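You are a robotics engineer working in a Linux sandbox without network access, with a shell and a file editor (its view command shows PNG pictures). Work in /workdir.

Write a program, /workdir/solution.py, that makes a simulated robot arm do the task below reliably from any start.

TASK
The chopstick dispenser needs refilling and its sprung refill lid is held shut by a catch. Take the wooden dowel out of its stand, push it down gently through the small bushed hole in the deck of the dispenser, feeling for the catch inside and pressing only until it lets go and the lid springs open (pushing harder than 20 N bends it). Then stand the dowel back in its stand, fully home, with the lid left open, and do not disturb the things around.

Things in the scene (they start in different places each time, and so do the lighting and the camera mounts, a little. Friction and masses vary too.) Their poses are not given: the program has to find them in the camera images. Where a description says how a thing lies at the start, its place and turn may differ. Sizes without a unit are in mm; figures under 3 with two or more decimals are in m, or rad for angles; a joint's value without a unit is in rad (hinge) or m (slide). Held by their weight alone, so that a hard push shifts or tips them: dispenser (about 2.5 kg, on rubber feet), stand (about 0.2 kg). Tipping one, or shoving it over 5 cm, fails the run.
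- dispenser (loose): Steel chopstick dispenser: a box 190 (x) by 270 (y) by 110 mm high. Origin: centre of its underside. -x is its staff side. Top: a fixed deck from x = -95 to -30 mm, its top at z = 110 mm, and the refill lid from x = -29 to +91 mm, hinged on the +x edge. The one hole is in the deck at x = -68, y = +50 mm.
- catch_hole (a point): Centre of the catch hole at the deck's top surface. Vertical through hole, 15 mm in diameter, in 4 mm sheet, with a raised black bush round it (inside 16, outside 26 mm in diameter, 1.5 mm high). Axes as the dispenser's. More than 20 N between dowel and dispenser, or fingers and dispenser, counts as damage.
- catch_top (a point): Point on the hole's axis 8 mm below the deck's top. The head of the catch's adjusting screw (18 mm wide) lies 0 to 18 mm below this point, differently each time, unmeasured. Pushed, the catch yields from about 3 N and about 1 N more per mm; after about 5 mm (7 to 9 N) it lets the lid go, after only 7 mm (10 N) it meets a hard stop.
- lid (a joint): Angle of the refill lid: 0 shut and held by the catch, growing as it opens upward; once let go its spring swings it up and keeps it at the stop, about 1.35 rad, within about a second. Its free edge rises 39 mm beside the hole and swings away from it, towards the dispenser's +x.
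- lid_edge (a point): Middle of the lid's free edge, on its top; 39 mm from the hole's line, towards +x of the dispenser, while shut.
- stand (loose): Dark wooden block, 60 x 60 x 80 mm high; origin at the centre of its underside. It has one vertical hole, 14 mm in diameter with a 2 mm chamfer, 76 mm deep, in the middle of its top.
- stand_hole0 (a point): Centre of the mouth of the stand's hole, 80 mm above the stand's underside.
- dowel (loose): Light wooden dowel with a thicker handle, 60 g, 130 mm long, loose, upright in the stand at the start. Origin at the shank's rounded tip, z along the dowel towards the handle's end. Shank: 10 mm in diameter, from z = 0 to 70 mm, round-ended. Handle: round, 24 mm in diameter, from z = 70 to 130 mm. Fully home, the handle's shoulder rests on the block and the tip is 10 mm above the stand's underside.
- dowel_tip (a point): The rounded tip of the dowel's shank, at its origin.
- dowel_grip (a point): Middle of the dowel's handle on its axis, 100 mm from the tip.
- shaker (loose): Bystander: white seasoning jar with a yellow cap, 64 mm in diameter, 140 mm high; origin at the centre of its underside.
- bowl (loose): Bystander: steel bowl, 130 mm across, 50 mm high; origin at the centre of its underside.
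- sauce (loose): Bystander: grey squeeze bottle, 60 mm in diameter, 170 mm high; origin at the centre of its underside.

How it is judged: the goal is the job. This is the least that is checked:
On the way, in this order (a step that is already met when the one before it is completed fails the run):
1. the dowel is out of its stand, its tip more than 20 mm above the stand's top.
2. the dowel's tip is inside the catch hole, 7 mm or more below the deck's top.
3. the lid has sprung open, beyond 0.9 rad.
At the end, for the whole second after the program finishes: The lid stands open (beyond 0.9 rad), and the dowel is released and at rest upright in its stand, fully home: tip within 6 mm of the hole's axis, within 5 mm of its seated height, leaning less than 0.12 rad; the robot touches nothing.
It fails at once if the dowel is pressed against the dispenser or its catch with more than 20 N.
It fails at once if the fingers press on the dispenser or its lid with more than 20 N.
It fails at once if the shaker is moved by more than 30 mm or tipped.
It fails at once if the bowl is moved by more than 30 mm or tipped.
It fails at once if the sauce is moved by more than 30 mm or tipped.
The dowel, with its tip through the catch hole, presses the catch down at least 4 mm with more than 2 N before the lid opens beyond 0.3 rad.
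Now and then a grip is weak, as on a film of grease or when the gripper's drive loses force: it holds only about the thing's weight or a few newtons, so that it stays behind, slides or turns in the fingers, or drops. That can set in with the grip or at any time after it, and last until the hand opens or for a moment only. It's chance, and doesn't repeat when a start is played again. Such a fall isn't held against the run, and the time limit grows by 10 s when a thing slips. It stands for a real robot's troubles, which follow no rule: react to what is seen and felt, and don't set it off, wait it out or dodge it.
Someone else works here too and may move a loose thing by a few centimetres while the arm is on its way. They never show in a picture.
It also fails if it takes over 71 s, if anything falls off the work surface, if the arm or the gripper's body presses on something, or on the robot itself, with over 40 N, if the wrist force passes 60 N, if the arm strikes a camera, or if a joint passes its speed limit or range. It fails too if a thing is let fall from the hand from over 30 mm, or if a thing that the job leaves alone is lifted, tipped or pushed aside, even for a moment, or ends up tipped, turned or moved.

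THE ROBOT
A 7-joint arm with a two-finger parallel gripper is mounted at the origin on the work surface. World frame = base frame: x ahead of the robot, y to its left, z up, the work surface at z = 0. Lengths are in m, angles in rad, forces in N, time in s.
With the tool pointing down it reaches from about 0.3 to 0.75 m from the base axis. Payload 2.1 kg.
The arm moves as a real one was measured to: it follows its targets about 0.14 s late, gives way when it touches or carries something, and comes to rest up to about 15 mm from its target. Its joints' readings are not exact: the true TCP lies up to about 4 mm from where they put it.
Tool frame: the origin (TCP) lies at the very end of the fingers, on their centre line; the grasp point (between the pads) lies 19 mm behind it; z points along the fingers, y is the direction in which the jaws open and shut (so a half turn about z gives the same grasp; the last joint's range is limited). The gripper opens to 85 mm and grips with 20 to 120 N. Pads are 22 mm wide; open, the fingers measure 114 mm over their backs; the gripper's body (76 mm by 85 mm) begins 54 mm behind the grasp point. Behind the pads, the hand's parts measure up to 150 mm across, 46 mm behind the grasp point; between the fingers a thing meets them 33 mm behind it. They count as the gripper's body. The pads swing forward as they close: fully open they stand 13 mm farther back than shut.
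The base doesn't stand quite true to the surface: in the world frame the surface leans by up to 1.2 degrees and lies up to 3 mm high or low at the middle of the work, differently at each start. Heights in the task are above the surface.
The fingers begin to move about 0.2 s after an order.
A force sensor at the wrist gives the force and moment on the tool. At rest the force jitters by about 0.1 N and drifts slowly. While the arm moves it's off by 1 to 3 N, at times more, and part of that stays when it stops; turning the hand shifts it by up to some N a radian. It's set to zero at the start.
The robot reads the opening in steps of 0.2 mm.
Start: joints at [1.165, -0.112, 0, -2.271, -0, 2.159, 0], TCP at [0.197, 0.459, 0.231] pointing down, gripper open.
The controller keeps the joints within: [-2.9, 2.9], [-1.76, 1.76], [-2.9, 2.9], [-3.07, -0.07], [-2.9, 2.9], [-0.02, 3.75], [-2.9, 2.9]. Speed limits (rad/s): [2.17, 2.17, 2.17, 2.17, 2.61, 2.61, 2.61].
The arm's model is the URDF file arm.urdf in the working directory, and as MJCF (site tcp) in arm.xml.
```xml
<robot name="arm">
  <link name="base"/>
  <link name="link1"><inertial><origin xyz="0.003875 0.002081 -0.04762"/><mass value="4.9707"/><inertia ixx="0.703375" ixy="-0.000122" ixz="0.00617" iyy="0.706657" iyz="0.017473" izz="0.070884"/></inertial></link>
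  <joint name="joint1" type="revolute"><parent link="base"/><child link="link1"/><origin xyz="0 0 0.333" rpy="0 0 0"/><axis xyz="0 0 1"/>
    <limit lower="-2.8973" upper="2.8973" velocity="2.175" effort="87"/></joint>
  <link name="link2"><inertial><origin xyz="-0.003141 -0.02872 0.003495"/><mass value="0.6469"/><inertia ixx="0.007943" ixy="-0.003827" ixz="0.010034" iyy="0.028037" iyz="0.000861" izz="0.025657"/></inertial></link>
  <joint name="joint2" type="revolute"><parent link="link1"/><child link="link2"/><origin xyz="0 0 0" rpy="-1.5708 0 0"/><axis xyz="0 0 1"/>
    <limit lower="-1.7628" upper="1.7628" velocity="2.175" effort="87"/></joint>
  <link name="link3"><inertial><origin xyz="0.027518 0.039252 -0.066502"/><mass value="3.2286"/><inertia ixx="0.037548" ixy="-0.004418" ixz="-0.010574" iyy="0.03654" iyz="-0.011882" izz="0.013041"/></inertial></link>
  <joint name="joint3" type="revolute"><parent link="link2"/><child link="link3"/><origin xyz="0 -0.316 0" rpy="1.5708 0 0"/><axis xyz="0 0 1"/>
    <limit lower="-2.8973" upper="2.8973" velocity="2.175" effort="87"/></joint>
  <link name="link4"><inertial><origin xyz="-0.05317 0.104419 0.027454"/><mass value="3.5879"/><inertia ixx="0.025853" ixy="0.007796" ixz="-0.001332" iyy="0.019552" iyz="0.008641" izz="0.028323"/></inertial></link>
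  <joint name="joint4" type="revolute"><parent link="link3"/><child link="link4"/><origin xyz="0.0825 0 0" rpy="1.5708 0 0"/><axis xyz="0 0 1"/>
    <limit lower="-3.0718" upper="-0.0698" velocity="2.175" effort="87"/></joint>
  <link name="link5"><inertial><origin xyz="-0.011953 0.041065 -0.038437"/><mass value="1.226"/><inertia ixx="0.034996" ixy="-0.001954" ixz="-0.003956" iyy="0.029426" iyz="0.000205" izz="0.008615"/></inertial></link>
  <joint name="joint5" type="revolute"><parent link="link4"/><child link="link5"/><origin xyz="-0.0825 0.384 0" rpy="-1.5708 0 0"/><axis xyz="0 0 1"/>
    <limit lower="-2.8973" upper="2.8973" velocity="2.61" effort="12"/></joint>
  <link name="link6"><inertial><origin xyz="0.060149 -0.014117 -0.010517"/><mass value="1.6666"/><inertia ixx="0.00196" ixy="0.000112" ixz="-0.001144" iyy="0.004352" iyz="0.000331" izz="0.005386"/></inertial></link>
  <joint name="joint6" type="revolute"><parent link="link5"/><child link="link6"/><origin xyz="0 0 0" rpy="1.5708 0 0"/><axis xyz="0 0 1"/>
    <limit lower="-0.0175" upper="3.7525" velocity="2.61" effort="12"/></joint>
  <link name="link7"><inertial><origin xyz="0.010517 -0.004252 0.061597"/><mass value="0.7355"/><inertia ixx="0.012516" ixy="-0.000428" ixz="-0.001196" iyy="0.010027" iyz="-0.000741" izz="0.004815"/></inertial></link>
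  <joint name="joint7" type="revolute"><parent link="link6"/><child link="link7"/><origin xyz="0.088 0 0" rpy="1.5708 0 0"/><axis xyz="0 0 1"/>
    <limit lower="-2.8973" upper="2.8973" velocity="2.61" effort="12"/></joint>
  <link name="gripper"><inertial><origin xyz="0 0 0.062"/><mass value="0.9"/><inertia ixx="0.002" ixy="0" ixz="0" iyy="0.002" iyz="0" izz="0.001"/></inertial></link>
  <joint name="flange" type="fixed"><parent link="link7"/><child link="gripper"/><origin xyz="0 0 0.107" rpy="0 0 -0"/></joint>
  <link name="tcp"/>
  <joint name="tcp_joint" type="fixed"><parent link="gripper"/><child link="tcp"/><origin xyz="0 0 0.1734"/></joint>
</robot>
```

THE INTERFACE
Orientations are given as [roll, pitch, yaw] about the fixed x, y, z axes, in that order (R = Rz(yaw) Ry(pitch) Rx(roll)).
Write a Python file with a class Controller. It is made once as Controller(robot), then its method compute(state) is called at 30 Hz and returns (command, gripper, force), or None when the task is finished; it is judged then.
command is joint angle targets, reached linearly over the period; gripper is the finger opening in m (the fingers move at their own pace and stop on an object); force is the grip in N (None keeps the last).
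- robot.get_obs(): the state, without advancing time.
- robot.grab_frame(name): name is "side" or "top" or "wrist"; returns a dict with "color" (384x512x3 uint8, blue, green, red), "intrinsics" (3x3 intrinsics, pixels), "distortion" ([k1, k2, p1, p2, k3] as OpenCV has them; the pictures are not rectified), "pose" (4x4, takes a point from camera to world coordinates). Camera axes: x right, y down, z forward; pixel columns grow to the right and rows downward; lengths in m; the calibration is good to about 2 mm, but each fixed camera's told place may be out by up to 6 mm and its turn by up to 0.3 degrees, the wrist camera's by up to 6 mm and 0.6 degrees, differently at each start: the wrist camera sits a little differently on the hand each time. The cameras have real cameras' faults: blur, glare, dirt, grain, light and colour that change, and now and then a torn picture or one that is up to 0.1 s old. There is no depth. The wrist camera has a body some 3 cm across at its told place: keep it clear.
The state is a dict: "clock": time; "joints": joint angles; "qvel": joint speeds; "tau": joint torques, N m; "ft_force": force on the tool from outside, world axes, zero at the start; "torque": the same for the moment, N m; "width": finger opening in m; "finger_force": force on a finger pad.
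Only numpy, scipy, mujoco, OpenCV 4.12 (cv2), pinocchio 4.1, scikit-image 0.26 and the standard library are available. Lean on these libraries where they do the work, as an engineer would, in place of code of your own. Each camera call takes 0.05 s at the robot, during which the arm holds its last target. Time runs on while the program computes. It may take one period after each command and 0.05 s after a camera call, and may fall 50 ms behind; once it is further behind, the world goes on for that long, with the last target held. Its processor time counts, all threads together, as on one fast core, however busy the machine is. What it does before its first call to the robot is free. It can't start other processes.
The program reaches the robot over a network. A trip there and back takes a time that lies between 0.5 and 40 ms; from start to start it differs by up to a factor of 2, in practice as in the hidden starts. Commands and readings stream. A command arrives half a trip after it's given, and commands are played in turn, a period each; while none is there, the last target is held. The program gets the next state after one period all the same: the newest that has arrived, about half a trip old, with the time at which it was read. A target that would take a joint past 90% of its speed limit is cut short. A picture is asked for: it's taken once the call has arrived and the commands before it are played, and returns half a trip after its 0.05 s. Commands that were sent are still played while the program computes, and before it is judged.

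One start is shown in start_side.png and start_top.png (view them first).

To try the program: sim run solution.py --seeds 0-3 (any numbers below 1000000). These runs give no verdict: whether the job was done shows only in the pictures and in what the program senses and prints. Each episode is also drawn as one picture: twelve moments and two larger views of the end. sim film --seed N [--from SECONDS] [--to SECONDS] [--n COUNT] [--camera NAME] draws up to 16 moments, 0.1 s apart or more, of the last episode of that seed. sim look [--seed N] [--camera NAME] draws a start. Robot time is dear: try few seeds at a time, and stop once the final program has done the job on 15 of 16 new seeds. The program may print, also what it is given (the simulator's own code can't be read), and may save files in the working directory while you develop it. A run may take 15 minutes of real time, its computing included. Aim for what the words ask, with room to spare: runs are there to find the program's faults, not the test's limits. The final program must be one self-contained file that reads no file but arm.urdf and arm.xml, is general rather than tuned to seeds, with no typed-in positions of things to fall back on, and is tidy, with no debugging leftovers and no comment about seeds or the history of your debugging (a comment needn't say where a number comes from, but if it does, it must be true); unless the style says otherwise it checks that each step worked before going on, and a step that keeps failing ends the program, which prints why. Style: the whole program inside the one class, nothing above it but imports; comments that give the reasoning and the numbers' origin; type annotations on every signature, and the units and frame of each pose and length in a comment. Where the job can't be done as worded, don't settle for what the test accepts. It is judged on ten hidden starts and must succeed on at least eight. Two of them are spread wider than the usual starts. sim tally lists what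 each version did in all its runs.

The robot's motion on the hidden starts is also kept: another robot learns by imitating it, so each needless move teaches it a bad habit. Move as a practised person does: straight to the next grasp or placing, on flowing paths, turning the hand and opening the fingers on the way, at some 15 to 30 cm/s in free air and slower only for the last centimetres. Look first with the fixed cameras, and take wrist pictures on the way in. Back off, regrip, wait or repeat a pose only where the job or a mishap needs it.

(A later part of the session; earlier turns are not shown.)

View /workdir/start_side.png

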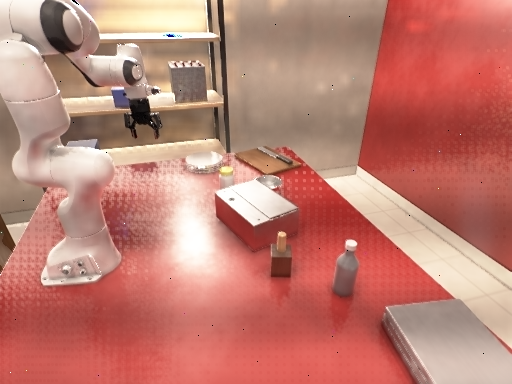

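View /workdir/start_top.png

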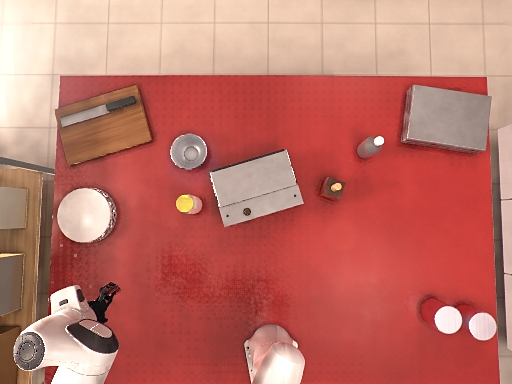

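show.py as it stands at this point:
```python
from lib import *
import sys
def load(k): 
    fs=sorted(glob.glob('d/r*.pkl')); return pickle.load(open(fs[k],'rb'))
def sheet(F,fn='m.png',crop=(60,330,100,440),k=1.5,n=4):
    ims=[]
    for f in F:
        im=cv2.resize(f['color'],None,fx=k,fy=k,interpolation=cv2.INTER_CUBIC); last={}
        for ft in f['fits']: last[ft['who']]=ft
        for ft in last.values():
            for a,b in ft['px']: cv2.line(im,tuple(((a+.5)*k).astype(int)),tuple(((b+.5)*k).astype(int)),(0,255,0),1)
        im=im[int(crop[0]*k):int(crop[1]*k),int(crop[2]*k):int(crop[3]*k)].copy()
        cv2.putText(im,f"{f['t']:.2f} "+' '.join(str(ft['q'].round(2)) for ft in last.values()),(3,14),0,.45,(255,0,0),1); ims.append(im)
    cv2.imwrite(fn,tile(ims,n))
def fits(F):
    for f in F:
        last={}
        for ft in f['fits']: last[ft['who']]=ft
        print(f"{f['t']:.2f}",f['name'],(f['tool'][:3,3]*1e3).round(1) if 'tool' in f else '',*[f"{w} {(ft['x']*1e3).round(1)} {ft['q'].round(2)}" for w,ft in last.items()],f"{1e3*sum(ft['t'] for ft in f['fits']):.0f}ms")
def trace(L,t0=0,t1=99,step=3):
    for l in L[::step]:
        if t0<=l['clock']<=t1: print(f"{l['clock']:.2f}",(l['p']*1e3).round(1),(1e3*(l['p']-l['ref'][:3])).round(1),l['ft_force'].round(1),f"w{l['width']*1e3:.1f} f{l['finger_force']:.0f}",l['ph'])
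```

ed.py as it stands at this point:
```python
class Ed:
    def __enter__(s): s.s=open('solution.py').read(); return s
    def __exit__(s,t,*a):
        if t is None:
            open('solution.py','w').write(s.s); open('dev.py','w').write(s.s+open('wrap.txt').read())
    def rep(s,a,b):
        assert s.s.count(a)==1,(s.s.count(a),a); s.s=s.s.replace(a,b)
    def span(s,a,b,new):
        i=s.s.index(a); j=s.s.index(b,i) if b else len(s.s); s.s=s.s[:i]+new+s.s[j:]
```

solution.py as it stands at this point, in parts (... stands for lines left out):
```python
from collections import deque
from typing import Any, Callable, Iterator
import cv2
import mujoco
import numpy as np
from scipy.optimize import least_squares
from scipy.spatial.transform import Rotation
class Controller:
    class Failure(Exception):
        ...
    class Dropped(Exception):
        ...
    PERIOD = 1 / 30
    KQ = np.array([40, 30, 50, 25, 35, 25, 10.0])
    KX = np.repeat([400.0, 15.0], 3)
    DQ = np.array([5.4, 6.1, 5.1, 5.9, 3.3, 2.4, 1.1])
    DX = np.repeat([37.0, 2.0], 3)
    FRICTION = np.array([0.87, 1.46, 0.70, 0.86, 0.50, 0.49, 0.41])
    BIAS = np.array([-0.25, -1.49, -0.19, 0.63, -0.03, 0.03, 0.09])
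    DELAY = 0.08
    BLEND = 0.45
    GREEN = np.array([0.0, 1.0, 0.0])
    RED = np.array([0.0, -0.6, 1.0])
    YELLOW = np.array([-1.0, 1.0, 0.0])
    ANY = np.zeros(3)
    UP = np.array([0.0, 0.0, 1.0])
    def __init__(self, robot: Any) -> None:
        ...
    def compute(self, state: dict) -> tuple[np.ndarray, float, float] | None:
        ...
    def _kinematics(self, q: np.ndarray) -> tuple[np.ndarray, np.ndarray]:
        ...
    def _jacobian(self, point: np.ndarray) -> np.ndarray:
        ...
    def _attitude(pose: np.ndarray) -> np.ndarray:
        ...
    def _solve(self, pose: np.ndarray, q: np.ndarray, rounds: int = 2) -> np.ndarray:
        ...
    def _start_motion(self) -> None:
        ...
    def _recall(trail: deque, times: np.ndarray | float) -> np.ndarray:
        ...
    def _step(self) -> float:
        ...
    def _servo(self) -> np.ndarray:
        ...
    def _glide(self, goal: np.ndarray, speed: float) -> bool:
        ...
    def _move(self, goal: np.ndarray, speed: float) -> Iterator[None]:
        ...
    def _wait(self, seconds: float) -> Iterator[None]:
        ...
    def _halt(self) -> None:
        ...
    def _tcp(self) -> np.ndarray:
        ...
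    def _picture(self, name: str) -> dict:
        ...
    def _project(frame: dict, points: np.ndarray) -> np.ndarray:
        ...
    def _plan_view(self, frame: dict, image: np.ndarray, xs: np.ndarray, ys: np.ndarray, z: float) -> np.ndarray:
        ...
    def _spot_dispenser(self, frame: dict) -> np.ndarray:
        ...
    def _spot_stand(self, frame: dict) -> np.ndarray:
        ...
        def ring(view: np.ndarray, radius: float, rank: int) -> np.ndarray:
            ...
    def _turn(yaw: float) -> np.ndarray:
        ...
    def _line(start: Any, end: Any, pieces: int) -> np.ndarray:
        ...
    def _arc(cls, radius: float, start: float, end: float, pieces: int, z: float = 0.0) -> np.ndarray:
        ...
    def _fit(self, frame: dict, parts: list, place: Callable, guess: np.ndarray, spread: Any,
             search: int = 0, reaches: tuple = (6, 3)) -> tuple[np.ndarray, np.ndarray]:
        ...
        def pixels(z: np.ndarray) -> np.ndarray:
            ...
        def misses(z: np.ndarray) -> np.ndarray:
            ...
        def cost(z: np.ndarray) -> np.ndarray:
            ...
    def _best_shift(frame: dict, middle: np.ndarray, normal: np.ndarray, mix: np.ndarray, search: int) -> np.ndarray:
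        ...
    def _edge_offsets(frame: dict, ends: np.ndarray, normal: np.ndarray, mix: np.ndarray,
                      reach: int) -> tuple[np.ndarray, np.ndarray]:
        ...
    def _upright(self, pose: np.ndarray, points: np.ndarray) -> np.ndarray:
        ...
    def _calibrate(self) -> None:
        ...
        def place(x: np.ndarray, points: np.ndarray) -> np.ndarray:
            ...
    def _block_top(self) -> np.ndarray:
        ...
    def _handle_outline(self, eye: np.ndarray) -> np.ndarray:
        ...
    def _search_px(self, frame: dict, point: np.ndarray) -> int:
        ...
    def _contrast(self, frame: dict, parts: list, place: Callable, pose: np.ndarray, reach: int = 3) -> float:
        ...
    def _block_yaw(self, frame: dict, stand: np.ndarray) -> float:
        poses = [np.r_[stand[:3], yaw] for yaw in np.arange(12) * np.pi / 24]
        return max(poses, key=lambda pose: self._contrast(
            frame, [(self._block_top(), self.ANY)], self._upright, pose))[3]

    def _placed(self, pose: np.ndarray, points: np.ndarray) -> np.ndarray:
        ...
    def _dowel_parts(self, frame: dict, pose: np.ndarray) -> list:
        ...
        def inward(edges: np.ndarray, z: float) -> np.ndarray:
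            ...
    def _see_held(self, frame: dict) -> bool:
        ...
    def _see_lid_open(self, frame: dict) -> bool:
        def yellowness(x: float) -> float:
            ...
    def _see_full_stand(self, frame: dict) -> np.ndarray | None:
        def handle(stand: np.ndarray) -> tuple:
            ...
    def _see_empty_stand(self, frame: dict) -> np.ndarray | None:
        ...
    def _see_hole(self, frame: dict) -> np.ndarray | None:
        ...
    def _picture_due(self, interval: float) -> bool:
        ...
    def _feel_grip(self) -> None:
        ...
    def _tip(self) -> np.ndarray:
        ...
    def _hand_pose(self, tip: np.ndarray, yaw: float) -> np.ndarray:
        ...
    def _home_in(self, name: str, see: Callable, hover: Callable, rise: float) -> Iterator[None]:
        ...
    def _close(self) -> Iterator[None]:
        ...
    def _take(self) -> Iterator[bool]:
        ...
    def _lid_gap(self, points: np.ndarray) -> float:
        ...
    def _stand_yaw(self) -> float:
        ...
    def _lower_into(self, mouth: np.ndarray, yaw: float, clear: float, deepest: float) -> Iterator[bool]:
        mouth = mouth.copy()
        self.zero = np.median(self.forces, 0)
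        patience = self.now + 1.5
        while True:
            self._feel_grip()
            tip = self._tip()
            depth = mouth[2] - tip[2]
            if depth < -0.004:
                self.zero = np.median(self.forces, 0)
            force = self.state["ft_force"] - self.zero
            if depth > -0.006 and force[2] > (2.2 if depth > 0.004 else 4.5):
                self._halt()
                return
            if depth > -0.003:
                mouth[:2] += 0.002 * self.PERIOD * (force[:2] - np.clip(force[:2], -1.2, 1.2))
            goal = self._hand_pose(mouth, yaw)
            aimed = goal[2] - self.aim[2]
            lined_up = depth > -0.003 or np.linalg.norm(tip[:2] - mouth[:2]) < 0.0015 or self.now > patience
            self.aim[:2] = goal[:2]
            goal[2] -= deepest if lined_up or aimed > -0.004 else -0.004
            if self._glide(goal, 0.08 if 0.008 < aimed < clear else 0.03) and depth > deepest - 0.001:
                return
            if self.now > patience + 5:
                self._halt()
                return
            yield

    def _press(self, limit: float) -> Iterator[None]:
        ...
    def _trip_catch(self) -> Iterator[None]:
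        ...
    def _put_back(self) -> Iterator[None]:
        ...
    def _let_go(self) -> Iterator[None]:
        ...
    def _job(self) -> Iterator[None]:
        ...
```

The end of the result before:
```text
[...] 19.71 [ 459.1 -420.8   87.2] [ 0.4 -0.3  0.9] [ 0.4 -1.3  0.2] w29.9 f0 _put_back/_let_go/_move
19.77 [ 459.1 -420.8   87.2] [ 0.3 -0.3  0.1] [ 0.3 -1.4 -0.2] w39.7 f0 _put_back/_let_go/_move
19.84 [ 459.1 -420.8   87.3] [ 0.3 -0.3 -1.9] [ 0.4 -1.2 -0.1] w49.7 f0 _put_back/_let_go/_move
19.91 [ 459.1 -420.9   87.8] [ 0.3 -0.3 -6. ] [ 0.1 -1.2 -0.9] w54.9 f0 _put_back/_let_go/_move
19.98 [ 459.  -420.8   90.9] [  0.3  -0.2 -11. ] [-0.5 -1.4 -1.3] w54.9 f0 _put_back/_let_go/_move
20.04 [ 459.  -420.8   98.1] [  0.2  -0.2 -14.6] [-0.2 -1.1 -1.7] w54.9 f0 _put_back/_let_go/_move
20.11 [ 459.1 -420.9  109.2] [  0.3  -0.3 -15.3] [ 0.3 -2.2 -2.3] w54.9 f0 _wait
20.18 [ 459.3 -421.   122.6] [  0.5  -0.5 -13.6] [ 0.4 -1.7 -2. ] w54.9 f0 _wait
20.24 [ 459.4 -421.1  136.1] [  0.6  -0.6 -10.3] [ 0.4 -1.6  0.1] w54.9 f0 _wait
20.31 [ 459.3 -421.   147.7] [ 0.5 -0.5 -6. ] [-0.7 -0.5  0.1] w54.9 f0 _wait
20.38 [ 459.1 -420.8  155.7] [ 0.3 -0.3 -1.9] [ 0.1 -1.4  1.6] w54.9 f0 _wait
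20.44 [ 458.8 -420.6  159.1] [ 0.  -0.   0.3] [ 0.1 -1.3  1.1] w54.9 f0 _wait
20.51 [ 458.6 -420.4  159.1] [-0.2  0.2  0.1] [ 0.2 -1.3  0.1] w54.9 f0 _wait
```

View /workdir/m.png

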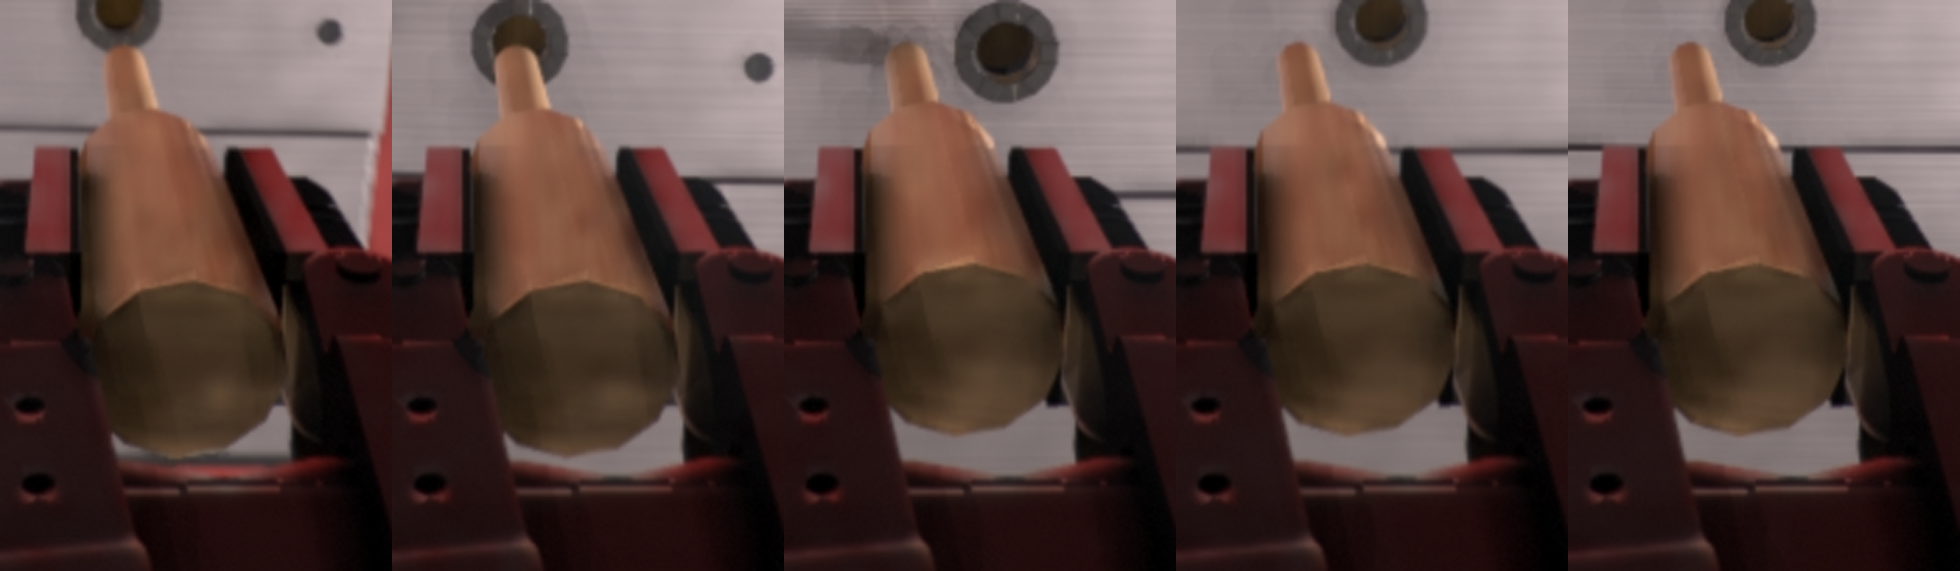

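```bash
cd /workdir; python -c "
from show import *
for k in (-3,-2,-1):
  L,F=load(k); i=[n for n,l in enumerate(L) if l['ph'].endswith('_lower_into/_lower_into')]; j=[n for n in i if n+1 not in i][0]; trace(L[j-3:j+12],step=1); print()
  i=[n for n,l in enumerate(L) if l['ph'].endswith('_press')]; print([round(l['ft_force'][2],1) for l in L[i[0]-3:i[-1]+8]])
" | sed 's/np.float64//g'
```

```text
8.82 [515.7  41.  193.7] [-0.3 -0.2  2.3] [-1.6 -1.2 -0.5] w22.7 f59 _trip_catch/_lower_into/_lower_into
8.85 [515.8  41.  192.7] [-0.2 -0.2  2.3] [-1.9 -0.9 -0.3] w22.7 f59 _trip_catch/_lower_into/_lower_into
8.88 [515.8  41.  191.7] [-0.2 -0.2  2.3] [-1.8 -0.7 -0.5] w22.7 f59 _trip_catch/_lower_into/_lower_into
8.92 [515.9  41.  190.7] [-0.1 -0.2  2.4] [-2.  -0.7 -0.1] w22.7 f59 _trip_catch/_lower_into/_lower_into
8.95 [516.2  41.  190.1] [ 0.2 -0.2  1.8] [-3.2 -1.4  5.8] w22.7 f59 _trip_catch/_lower_into/_wait
8.98 [516.3  41.  190.1] [ 0.3 -0.1  1.7] [-3.7 -1.6  4.9] w22.7 f59 _trip_catch/_lower_into/_wait
9.02 [516.4  41.  190.4] [ 0.4 -0.1  2. ] [-3.5 -1.3  1.5] w22.7 f59 _trip_catch/_lower_into/_wait
9.05 [516.4  41.  190.4] [ 0.4 -0.1  2.1] [-1.8 -0.4  2.1] w22.7 f59 _trip_catch/_lower_into/_wait
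9.08 [516.6  41.1 190.5] [ 0.6 -0.1  2.1] [-1.9 -0.2  1.2] w22.7 f59 _trip_catch/_lower_into/_wait
9.12 [516.7  41.1 190.5] [ 0.7 -0.1  2.1] [-1.9 -0.3  1.6] w22.7 f59 _trip_catch/_lower_into/_wait
9.15 [516.7  41.1 190.5] [ 0.7 -0.1  2.1] [-1.8 -0.4  1.2] w22.7 f59 _trip_catch
9.18 [516.7  41.1 190.5] [ 0.7 -0.1  2.1] [-1.8 -0.3  1.3] w22.7 f59 _trip_catch
9.22 [516.7  41.1 190.5] [ 0.7 -0.1  1.9] [-1.9 -0.3  1.2] w22.7 f59 _trip_catch
9.25 [516.7  41.1 190.5] [ 0.7 -0.1  1.3] [-1.8 -0.3  1.3] w22.7 f59 _trip_catch
9.28 [516.7  41.1 190.5] [ 0.7 -0.1  0.4] [-1.8 -0.4  1.3] w22.7 f59 _trip_catch

[(-0.2), (-0.4), (1.6), (2.6), (2.6), (1.8), (2.7), (2.3), (2.8), (3.0), (3.3), (3.5), (3.8), (3.9), (4.3), (5.0), (5.1), (5.2), (5.6), (5.9), (5.9), (6.4), (3.2), (3.4), (5.3), (7.4), (6.5), (5.3), (4.1)]
8.97 [514.1 144.8 201.6] [-0.  -0.4  2.3] [ 1.3  4.  -0.6] w22.7 f59 _trip_catch/_lower_into/_lower_into
9.00 [514.1 144.8 200.6] [ 0.1 -0.4  2.4] [ 0.8  3.7 -0.8] w22.7 f59 _trip_catch/_lower_into/_lower_into
9.03 [514.2 144.8 199.7] [ 0.1 -0.4  2.4] [ 0.6  3.9 -0.4] w22.7 f59 _trip_catch/_lower_into/_lower_into
9.07 [514.2 144.8 198.7] [ 0.1 -0.4  2.4] [-0.1  3.7  2.7] w22.7 f59 _trip_catch/_lower_into/_lower_into
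9.10 [514.5 144.9 198.3] [ 0.4 -0.3  2.1] [-0.2  2.7  5.5] w22.7 f59 _trip_catch/_lower_into/_wait
9.13 [514.5 144.9 198.4] [ 0.4 -0.3  2.1] [-0.7  2.6  5.3] w22.7 f59 _trip_catch/_lower_into/_wait
9.17 [514.6 144.9 198.5] [ 0.5 -0.3  2.3] [-0.7  2.9  2. ] w22.7 f59 _trip_catch/_lower_into/_wait
9.20 [514.6 145.  198.6] [ 0.5 -0.3  2.4] [0.2 4.2 2.3] w22.7 f59 _trip_catch/_lower_into/_wait
9.23 [514.7 145.  198.7] [ 0.7 -0.2  2.4] [0.3 3.9 1.6] w22.7 f59 _trip_catch/_lower_into/_wait
9.27 [514.8 145.1 198.7] [ 0.7 -0.2  2.4] [0.3 3.9 1.6] w22.7 f59 _trip_catch/_lower_into/_wait
9.30 [514.8 145.1 198.7] [ 0.7 -0.2  2.4] [0.2 3.9 1.5] w22.7 f59 _trip_catch
9.33 [514.8 145.1 198.7] [ 0.7 -0.1  2.4] [0.3 3.9 1.6] w22.7 f59 _trip_catch
9.37 [514.8 145.1 198.7] [ 0.7 -0.1  2.2] [0.2 3.9 1.6] w22.7 f59 _trip_catch
9.40 [514.8 145.1 198.7] [ 0.7 -0.2  1.6] [0.2 3.9 1.5] w22.7 f59 _trip_catch
9.43 [514.8 145.1 198.7] [ 0.7 -0.2  0.7] [0.2 4.  1.5] w22.7 f59 _trip_catch

[(-0.4), (-0.1), (-0.1), (2.5), (2.8), (1.8), (2.8), (2.0), (2.5), (2.3), (2.4), (2.6), (3.0), (3.3), (3.6), (3.9), (4.4), (4.3), (4.7), (4.8), (5.3), (5.5), (5.9), (6.3), (6.7), (2.4), (4.0), (6.1), (7.4), (6.5), (5.1), (4.1)]
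10.62 [421.   71.5 193.1] [-1.  -0.1  3.6] [ 0.1 -1.5 -1.4] w22.7 f59 _trip_catch/_lower_into/_lower_into
10.66 [421.1  71.5 192. ] [-0.8 -0.1  3.5] [-0.  -1.2 -1.1] w22.7 f59 _trip_catch/_lower_into/_lower_into
10.69 [421.3  71.5 191. ] [-0.6 -0.   3.5] [ 0.2 -1.2 -0.7] w22.7 f59 _trip_catch/_lower_into/_lower_into
10.72 [421.5  71.5 189.9] [-0.5 -0.   3.4] [ 0.8 -1.2 -1.4] w22.7 f59 _trip_catch/_lower_into/_lower_into
10.76 [421.7  71.6 189. ] [-0.2  0.   2.5] [-1.4 -1.4  5.8] w22.7 f59 _trip_catch/_lower_into/_wait
10.79 [422.1  71.6 188.8] [0.1 0.1 2.3] [-1.8 -1.8  6.7] w22.7 f59 _trip_catch/_lower_into/_wait
10.82 [422.3  71.7 189.1] [0.4 0.1 2.6] [-2.6 -1.7  1.9] w22.7 f59 _trip_catch/_lower_into/_wait
10.86 [422.5  71.7 189.3] [0.5 0.2 2.7] [ 0.3 -0.6  1.4] w22.7 f59 _trip_catch/_lower_into/_wait
10.89 [422.6  71.7 189.3] [0.7 0.2 2.8] [ 0.3 -0.7  0.8] w22.7 f59 _trip_catch/_lower_into/_wait
10.93 [422.7  71.8 189.3] [0.8 0.2 2.8] [ 0.2 -0.7  1. ] w22.7 f59 _trip_catch/_lower_into/_wait
10.96 [422.8  71.8 189.3] [0.8 0.2 2.8] [ 0.2 -0.7  1. ] w22.7 f59 _trip_catch
10.99 [422.8  71.8 189.3] [0.8 0.2 2.8] [ 0.3 -0.7  1. ] w22.7 f59 _trip_catch
11.03 [422.8  71.8 189.3] [0.8 0.2 2.6] [ 0.3 -0.7  1.2] w22.7 f59 _trip_catch
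11.06 [422.8  71.8 189.3] [0.8 0.2 2. ] [ 0.2 -0.7  1.2] w22.7 f59 _trip_catch
11.09 [422.8  71.8 189.3] [0.8 0.2 1. ] [ 0.3 -0.7  1.1] w22.7 f59 _trip_catch

[(-0.7), (-1.2), (1.2), (1.9), (2.6), (1.8), (2.9), (2.4), (2.8), (2.9), (3.4), (3.4), (3.7), (3.8), (4.3), (4.5), (5.0), (5.4), (5.6), (5.8), (6.3), (5.6), (2.4), (6.6), (6.1), (7.5), (6.2), (5.5), (4.3)]
```

```bash
cd /workdir; python - <<'E'
from ed import *
with Ed() as e:
    e.rep("np.arange(12) * np.pi / 24]","np.arange(18) * np.pi / 36]")
    e.rep("frame, [(self._block_top(), self.ANY)], self._upright, pose))","frame, [(self._block_top(), self.ANY), (self._block_top(), -self.RED)], self._upright, pose))")
    e.rep("0.08 if 0.008 < aimed < clear else 0.03","0.09 if 0.008 < aimed < clear else 0.025")
E
cat > summ.py <<'E'
from show import *
np.set_printoptions(precision=1)
n=int(sys.argv[1]); G=[]
for fn in sys.argv[2:] or sorted(glob.glob('d/r*.pkl'))[-n:]:
    L,F=pickle.load(open(fn,'rb'))
    ph=[]; 
    for l in L:
        p=l['ph'].replace('/_wait','').replace('/_move','')
        if not ph or ph[-1][0]!=p: ph.append((p,l['clock']))
    h=[ft['x'] for f in F for ft in f['fits'] if ft['who']=='_see_held']
    z=np.median([l['ft_force'][2] for l in L]); pk=lambda s:max([l['ft_force'][2]-z for l in L if l['ph'].startswith(s)] or [0])
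    lat=[np.linalg.norm(l['ft_force'][:2]-L[i-25]['ft_force'][:2]) for i,l in enumerate(L) if '_lower_into' in l['ph']]
    print(fn[-12:],'heldz',np.array([x[2] for x in h])*1e3,'pitch %.3f..%.3f'%(min(x[4] for x in h),max(x[4] for x in h)) if h else '','Fz catch %.1f seat %.1f'%(pk('_trip'),pk('_put')),'ff',sorted({round(l['finger_force']/5)*5 for l in L if '_home_in' in l['ph'] or '_lower' in l['ph']}))
    print('    ',' '.join(f"{p.split('/')[-1]}@{t:.1f}" for p,t in ph))
    G.append([f for f in F if f['name']=='wrist'][-1])
sheet(G,n=6,k=1,crop=(80,330,130,430))
E
sim run dev.py --seeds 5-12 | grep -v drawn; python summ.py 8
```

View /workdir/m.png

```text
seed 5: ran (14.23 s, 0.17 s of it while the program computed)
  peaks (forces smoothed over 0.04 s; joint_speed as a share of its limit): {'wrist_N': 7.15, 'joint_speed': 0.29}
  printed:
    lid 7.78 0.194 True
    d/r1799215102963305479.pkl
seed 6: ran (15.27 s, 0.34 s of it while the program computed)
  peaks (forces smoothed over 0.04 s; joint_speed as a share of its limit): {'wrist_N': 6.76, 'joint_speed': 0.28}
  printed:
    lid 8.48 0.166 True
    d/r1799215103789159470.pkl
seed 7: ran (19.09 s, 0.17 s of it while the program computed)
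  peaks (forces smoothed over 0.04 s; joint_speed as a share of its limit): {'wrist_N': 7.29, 'joint_speed': 0.38}
  printed:
    lid 11.48 0.18 True
    d/r1799215106611555661.pkl
seed 8: ran (15.28 s, 0.17 s of it while the program computed)
  peaks (forces smoothed over 0.04 s; joint_speed as a share of its limit): {'wrist_N': 7.08, 'joint_speed': 0.3}
  printed:
    lid 8.43 0.153 True
    d/r1799215103139113798.pkl
seed 9: ran (14.35 s, 0.33 s of it while the program computed)
  peaks (forces smoothed over 0.04 s; joint_speed as a share of its limit): {'wrist_N': 7.02, 'joint_speed': 0.28}
  printed:
    lid 7.85 0.106 True
    d/r1799215118904688839.pkl
seed 10: ran (17.54 s, 0.16 s of it while the program computed)
  peaks (forces smoothed over 0.04 s; joint_speed as a share of its limit): {'wrist_N': 6.95, 'joint_speed': 0.44}
  printed:
    lid 10.36 0.219 True
    d/r1799215123463055977.pkl
seed 11: ran (15.32 s, 0.15 s of it while the program computed)
  peaks (forces smoothed over 0.04 s; joint_speed as a share of its limit): {'wrist_N': 6.87, 'joint_speed': 0.36}
  printed:
    lid 8.43 0.195 True
    d/r1799215119212946840.pkl
seed 12: ran (18.32 s, 0.44 s of it while the program computed)
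  peaks (forces smoothed over 0.04 s; joint_speed as a share of its limit): {'wrist_N': 6.78, 'joint_speed': 0.33}
  printed:
    lid 10.24 0.151 True
    d/r1799215125441097049.pkl
8 run
63305479.pkl heldz [14.9 14.5 13.9 14.8 15.1 14.9] pitch 0.008..0.012 Fz catch 7.6 seat 17.0 ff [0, 60]
     _home_in@0.3 _take@2.3 _close@2.9 _take@3.4 _home_in@4.2 _lower_into@5.4 _press@6.8 _trip_catch@7.5 _home_in@8.0 _lower_into@9.4 _let_go@11.7 _wait@12.4
39113798.pkl heldz [13.4 12.7 12.6 12.3 13.  11.3 11.5] pitch 0.015..0.022 Fz catch 7.9 seat 15.9 ff [0, 60]
     _home_in@0.3 _take@2.0 _close@2.8 _take@3.2 _home_in@4.1 _lower_into@5.6 _press@7.4 _trip_catch@8.2 _home_in@8.7 _lower_into@10.3 _let_go@12.7 _wait@13.4
89159470.pkl heldz [10.4 10.4 10.8  9.9  9.3  8.8  9.1  7.2  4.6] pitch 0.018..0.034 Fz catch 8.1 seat 3.0 ff [0, 60]
     _home_in@0.3 _take@2.3 _close@3.0 _take@3.4 _home_in@4.2 _lower_into@5.8 _press@7.5 _trip_catch@8.2 _home_in@8.8 _lower_into@10.4 _let_go@12.8 _wait@13.4
11555661.pkl heldz [17.2 17.6 17.6 16.7 17.1 16.9 17. ] pitch -0.005..0.001 Fz catch 8.1 seat 4.8 ff [0, 60]
     _home_in@0.3 _take@4.4 _close@5.1 _take@5.6 _home_in@6.4 _lower_into@8.9 _press@10.4 _trip_catch@11.2 _home_in@11.7 _lower_into@14.3 _let_go@16.6 _wait@17.2
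04688839.pkl heldz [16.4 16.5 16.4 16.9 16.8 16.9 17.2 17.2 16.6] pitch 0.021..0.028 Fz catch 8.0 seat 4.7 ff [0, 60]
     _home_in@0.3 _take@2.0 _close@2.8 _take@3.2 _home_in@4.0 _lower_into@5.5 _press@6.8 _trip_catch@7.6 _home_in@8.0 _lower_into@9.5 _let_go@11.8 _wait@12.5
12946840.pkl heldz [15.7 13.7 14.4 14.8 15.3 15.4] pitch 0.001..0.004 Fz catch 7.8 seat 21.0 ff [0, 60]
     _home_in@0.3 _take@2.1 _close@2.9 _take@3.3 _home_in@4.2 _lower_into@5.7 _press@7.5 _trip_catch@8.2 _home_in@8.7 _lower_into@10.5 _let_go@12.8 _wait@13.5
63055977.pkl heldz [16.  14.7 15.  19.2 18.4 18.1] pitch 0.019..0.044 Fz catch 8.0 seat 9.8 ff [0, 15, 60]
     _home_in@0.3 _take@3.9 _close@4.6 _take@5.1 _home_in@5.9 _lower_into@7.6 _press@9.7 _trip_catch@10.1 _home_in@10.7 _lower_into@12.7 _let_go@15.0 _wait@15.7
41097049.pkl heldz [15.5 15.4 15.8 15.3 15.6 15.4 15.8 15.5 15.6 15.7 15.6 14.1] pitch -0.016..0.005 Fz catch 8.0 seat 13.0 ff [0, 60]
     _home_in@0.3 _take@3.6 _close@4.2 _take@4.7 _home_in@5.5 _lower_into@7.8 _press@9.2 _trip_catch@10.0 _home_in@10.4 _lower_into@13.5 _let_go@15.8 _wait@16.5
```

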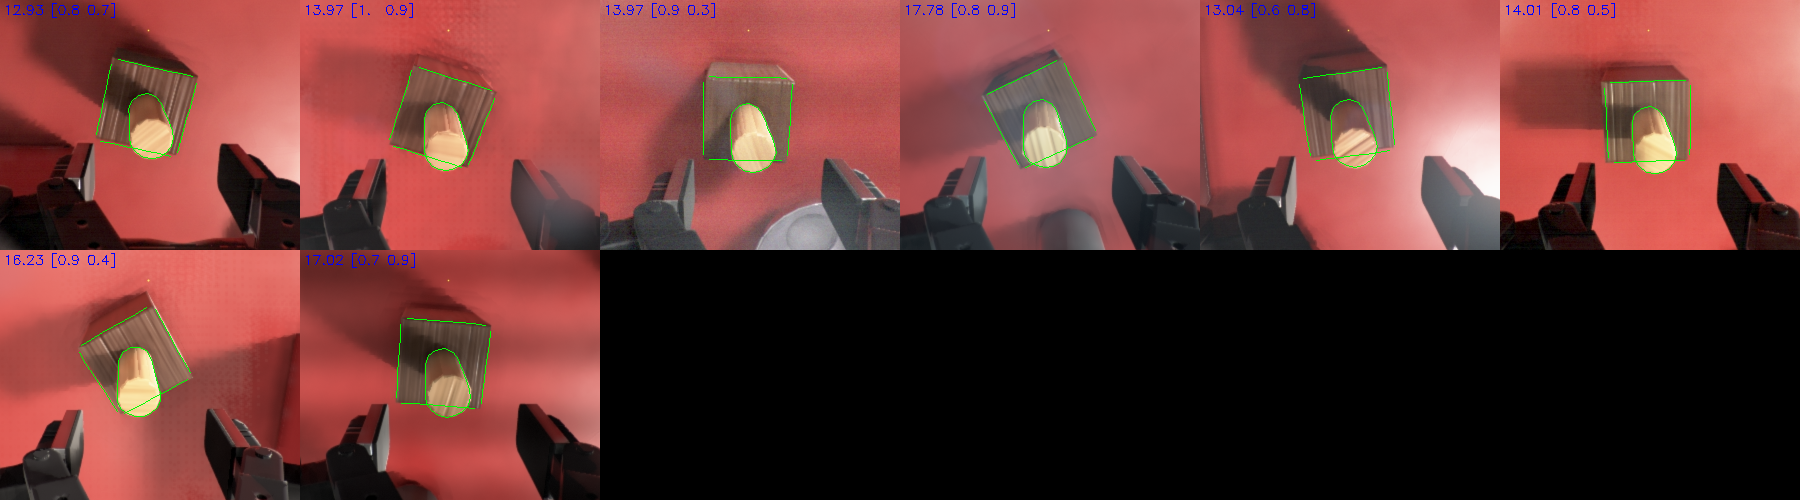

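```bash
cd /workdir; python -c "
from show import *
L,F=pickle.load(open('d/r1799215123463055977.pkl','rb')); trace(L,8.9,10.6,1); print([(round(l['clock'],1),round(l['finger_force'])) for l in L if 5<l['clock']<15 and l['finger_force']<55])
L,F=pickle.load(open('d/r1799215103789159470.pkl','rb')); fits(F)
print([ (round(l['p'][2]*1e3,1)) for l in L if '_close' in l['ph']][-1], [ (round(l['p'][2]*1e3,1)) for l in L if '_let_go' in l['ph']][0])
sheet([f for f in F if any(t['who']=='_see_held' for t in f['fits'])],n=5,k=2,crop=(140,384,200,390))"
```

View /workdir/m.png

```text
8.93 [487.6 -28.5 185. ] [ 0.2 -0.4  1.9] [ 1.4  1.6 -0.7] w23.5 f15 _trip_catch/_lower_into
8.96 [487.6 -28.5 184.3] [ 0.2 -0.3  2. ] [ 1.4  1.3 -0.6] w23.5 f15 _trip_catch/_lower_into
8.99 [487.5 -28.4 183.5] [ 0.2 -0.3  2.1] [ 1.4  1.6 -0.2] w23.5 f15 _trip_catch/_lower_into
9.03 [487.5 -28.4 182.8] [ 0.2 -0.3  2.2] [ 1.6  1.4 -0.3] w23.5 f15 _trip_catch/_lower_into
9.06 [487.5 -28.4 182. ] [ 0.2 -0.3  2.3] [ 1.8  1.2 -0.7] w23.5 f15 _trip_catch/_lower_into
9.09 [487.4 -28.4 181.2] [ 0.1 -0.3  2.3] [ 1.7  1.2 -0.2] w23.5 f15 _trip_catch/_lower_into
9.12 [487.4 -28.4 180.4] [ 0.1 -0.3  2.3] [ 1.9  1.2 -0.7] w23.5 f15 _trip_catch/_lower_into
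9.16 [487.3 -28.4 179.6] [ 0.  -0.3  2.3] [ 1.8  1.4 -0.2] w23.5 f15 _trip_catch/_lower_into
9.19 [487.3 -28.4 178.7] [-0.  -0.3  2.3] [ 1.7  1.4 -0.7] w23.5 f15 _trip_catch/_lower_into
9.22 [487.3 -28.4 177.9] [-0.  -0.3  2.3] [ 1.7  1.1 -0.8] w23.5 f15 _trip_catch/_lower_into
9.26 [487.2 -28.4 177. ] [-0.1 -0.3  2.2] [ 1.6  0.8 -0.5] w23.5 f15 _trip_catch/_lower_into
9.29 [487.2 -28.4 176.1] [-0.1 -0.3  2.2] [ 1.8  1.1 -1. ] w23.5 f15 _trip_catch/_lower_into
9.32 [487.2 -28.4 175.3] [-0.1 -0.3  2.2] [ 1.6  0.8 -1.1] w23.5 f15 _trip_catch/_lower_into
9.36 [487.2 -28.4 174.4] [-0.1 -0.3  2.1] [ 1.6  1.1 -0.6] w23.5 f15 _trip_catch/_lower_into
9.39 [487.2 -28.4 173.5] [-0.1 -0.3  2.1] [ 1.4  0.9 -0.6] w23.5 f15 _trip_catch/_lower_into
9.43 [487.2 -28.4 172.7] [-0.1 -0.3  2.1] [1.2 0.8 0.9] w23.5 f15 _trip_catch/_lower_into
9.46 [487.4 -28.4 172. ] [ 0.1 -0.3  2.3] [1.5 0.8 0.8] w23.5 f15 _trip_catch/_lower_into
9.49 [487.7 -28.4 171.6] [ 0.4 -0.3  2.6] [1.6 0.4 1.1] w23.5 f15 _trip_catch/_lower_into
9.53 [488.  -28.4 171.2] [ 0.7 -0.3  3.1] [1.6 1.  1.2] w23.5 f15 _trip_catch/_lower_into
9.56 [488.3 -28.4 170.9] [ 1.  -0.3  3.7] [1.5 1.  1.2] w23.5 f15 _trip_catch/_lower_into
9.59 [488.4 -28.5 170.6] [ 1.1 -0.3  4.1] [1.7 1.  1.3] w23.5 f15 _trip_catch/_lower_into
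9.62 [488.5 -28.5 170.1] [ 1.2 -0.3  4.6] [1.4 1.1 1.5] w23.5 f15 _trip_catch/_lower_into
9.66 [488.6 -28.5 169.6] [ 1.3 -0.3  4.9] [1.7 1.1 1.5] w23.5 f15 _trip_catch/_lower_into
9.69 [488.6 -28.5 169. ] [ 1.3 -0.3  5. ] [1.4 1.1 1.6] w23.5 f15 _trip_catch/_lower_into
9.72 [488.6 -28.5 168.3] [ 1.3 -0.3  4.4] [1.6 1.1 3. ] w22.7 f58 _trip_catch/_press
9.76 [488.6 -28.5 167.7] [ 1.3 -0.3  3.7] [1.3 1.1 3.4] w22.7 f58 _trip_catch/_press
9.79 [488.6 -28.5 167.2] [ 1.3 -0.3  3.3] [1.6 1.  3.1] w22.7 f58 _trip_catch/_press
9.82 [488.5 -28.5 167.1] [ 1.2 -0.3  3.2] [1.4 1.3 3.9] w22.7 f58 _trip_catch/_press
9.86 [488.4 -28.4 167. ] [ 1.1 -0.3  3.2] [1.6 1.3 4.2] w22.7 f58 _trip_catch/_press
9.89 [488.4 -28.4 166.8] [ 1.  -0.3  3.1] [1.9 1.4 4.3] w22.7 f58 _trip_catch/_press
9.93 [488.3 -28.4 166.5] [ 1.  -0.3  3. ] [1.8 1.3 4.6] w22.7 f58 _trip_catch/_press
9.96 [488.3 -28.4 166.1] [ 1.  -0.3  2.8] [1.7 1.3 5. ] w22.7 f59 _trip_catch/_press
9.99 [488.3 -28.4 165.6] [ 1.  -0.3  2.6] [1.7 1.4 5.1] w22.7 f59 _trip_catch/_press
10.03 [488.3 -28.4 165.2] [ 1.  -0.3  2.5] [1.8 1.5 5.4] w22.7 f59 _trip_catch/_press
10.06 [488.3 -28.4 164.7] [ 1.  -0.3  2.3] [1.7 1.1 5.9] w22.7 f59 _trip_catch/_press
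10.09 [488.4 -28.4 164.2] [ 1.1 -0.3  2.2] [1.4 1.1 6.5] w22.7 f59 _trip_catch/_press
10.12 [488.2 -28.4 163.7] [ 0.9 -0.3  1.7] [2.4 1.5 2.1] w22.7 f59 _trip_catch
10.16 [487.7 -28.4 162.5] [ 0.4 -0.3  0.5] [1.7 1.3 6.6] w22.7 f59 _trip_catch
10.19 [487.9 -28.4 161.9] [ 0.6 -0.3 -0.3] [2.2 1.1 6.6] w22.7 f59 _trip_catch
10.22 [488.1 -28.4 162.2] [ 0.8 -0.3 -0.6] [1.1 0.8 7.6] w22.7 f59 _trip_catch
10.26 [488.5 -28.4 162.9] [ 1.2 -0.3 -0.8] [0.1 0.3 7.2] w22.7 f59 _trip_catch
10.29 [488.4 -28.4 163.9] [ 1.1 -0.3 -1.4] [0.3 0.9 5.9] w22.7 f59 _trip_catch
10.32 [488.4 -28.4 165.3] [ 1.1 -0.3 -2.4] [0.8 0.9 4.2] w22.7 f59 _trip_catch
10.36 [488.3 -28.4 167. ] [ 1.  -0.3 -3.7] [1.8 0.8 2.1] w22.7 f59 _trip_catch
10.47 [487.2 -28.4 174.2] [ -0.1  -0.2 -10.1] [ 2.2  0.2 -1. ] w22.7 f59 _trip_catch
10.50 [487.  -28.3 176.7] [ -0.3  -0.2 -12.2] [ 2.4  0.6 -1.2] w22.7 f59 _trip_catch
10.53 [486.9 -28.3 179.1] [ -0.4  -0.2 -14. ] [ 2.7  0.7 -2.6] w22.7 f59 _trip_catch
10.57 [486.9 -28.2 182. ] [ -0.4  -0.1 -15. ] [ 3.   1.  -3.5] w22.7 f59 _trip_catch
10.60 [487.  -28.2 185.5] [ -0.3  -0.1 -15.2] [ 2.1  0.6 -1.7] w22.7 f59 _trip_catch
[(5.0, 0), (5.1, 1), (5.3, 45), (5.4, 20), (5.4, 16), (5.4, 15), (5.5, 15), (5.5, 15), (5.5, 15), (5.6, 15), (5.6, 15), (5.6, 15), (5.7, 15), (5.7, 15), (5.7, 15), (5.8, 15), (5.8, 15), (5.8, 15), (5.9, 15), (6.0, 15), (6.0, 15), (6.0, 15), (6.1, 15), (6.1, 15), (6.1, 15), (6.2, 15), (6.2, 15), (6.2, 15), (6.3, 15), (6.3, 15), (6.3, 15), (6.4, 15), (6.4, 15), (6.4, 15), (6.5, 15), (6.5, 15), (6.5, 15), (6.6, 15), (6.6, 15), (6.6, 15), (6.7, 15), (6.7, 15), (6.7, 15), (6.8, 15), (6.8, 15), (6.8, 15), (6.9, 15), (6.9, 15), (6.9, 15), (7.0, 15), (7.0, 15), (7.0, 15), (7.1, 15), (7.1, 15), (7.1, 15), (7.2, 15), (7.3, 15), (7.3, 15), (7.3, 15), (7.4, 15), (7.4, 15), (7.4, 15), (7.5, 15), (7.6, 15), (7.6, 15), (7.6, 15), (7.7, 15), (7.7, 15), (7.7, 15), (7.8, 15), (7.8, 15), (7.8, 15), (7.9, 15), (7.9, 15), (7.9, 15), (8.0, 15), (8.0, 15), (8.0, 15), (8.1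, 15), (8.1, 15), (8.1, 15), (8.2, 15), (8.2, 15), (8.2, 15), (8.3, 15), (8.3, 15), (8.3, 15), (8.4, 15), (8.4, 15), (8.4, 15), (8.5, 15), (8.5, 15), (8.5, 15), (8.6, 15), (8.6, 15), (8.6, 15), (8.7, 15), (8.7, 15), (8.7, 15), (8.8, 15), (8.8, 15), (8.8, 15), (8.9, 15), (8.9, 15), (8.9, 15), (9.0, 15), (9.0, 15), (9.0, 15), (9.1, 15), (9.1, 15), (9.1, 15), (9.2, 15), (9.2, 15), (9.2, 15), (9.3, 15), (9.3, 15), (9.3, 15), (9.4, 15), (9.4, 15), (9.4, 15), (9.5, 15), (9.5, 15), (9.5, 15), (9.6, 15), (9.6, 15), (9.6, 15), (9.7, 15), (9.7, 15)]
0.06 top  0ms
0.12 wrist [182.3 394.1 374.1] _calibrate [-2.2 -0.9  4.8  1.5  1.   2.3] [1.] 13ms
1.76 wrist [478.  302.8 224.1] _see_full_stand [ 540.6  265.    79.5 1468.6] [0.55 0.58] 11ms
2.02 wrist [531.7 272.2 222.5] _see_full_stand [ 539.9  263.8   84.7 1419. ] [0.86 0.5 ] 7ms
2.29 wrist [538.7 264.3 199.1] _see_full_stand [ 540.3  263.7   83.2 1426.5] [0.91 0.58] 1ms
4.25 wrist [540.1 263.7 198.6] _see_held [ 2.  -0.  10.4  2.  17.6  0. ] [0.67 0.53 0.29] 14ms
5.33 wrist [507.5  64.9 272.5] _see_hole [497.3  -6.6 115.  -84.2] [0.95 0.73] _see_held [ 2.4  0.2 10.8 -0.7 21.6 -0. ] [1.   0.53 0.43] 14ms
5.59 wrist [498.9   3.4 276.1] _see_hole [497.3  -7.2 111.6 -84.4] [1. 1.] _see_held [ 2.9  0.3  9.9 -0.6 22.5 -0. ] [1.   0.63 0.43] 17ms
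5.85 wrist [496.9  -5.6 257.7] _see_hole [497.2  -7.5 110.7 -85.1] [1. 1.] _see_held [ 3.4  0.   9.3  2.3 29.  -0. ] [0.83 0.53 0.57] 14ms
8.58 wrist [497.8  -7.5 181.8] 0ms
9.88 wrist [530.1 194.2 274.6] _see_empty_stand [ 539.8  261.3   83.2 1445.4] [0.5  0.71] _see_held [ 3.6  0.1  8.8  1.6 31.3 -0. ] [1.   0.53 0.57] 10ms
10.14 wrist [538.7 253.2 274.3] _see_empty_stand [ 540.3  263.2   83.2 1428.7] [0.75 0.71] _see_held [ 3.8  0.1  9.1  4.4 31.5 -0. ] [0.92 0.42 0.57] 14ms
10.41 wrist [538.  261.1 242.2] _see_empty_stand [ 540.2  263.6   83.2 1435.8] [0.75 0.79] _see_held [ 4.8  1.   4.6  0.6 24.2  0. ] [0.67 0.37 0.86] 27ms
13.97 wrist [537.2 262.4 172.3] _see_full_stand [ 538.9  262.9   81.4 1467.7] [0.91 0.33] 8ms
97.5 102.5
```

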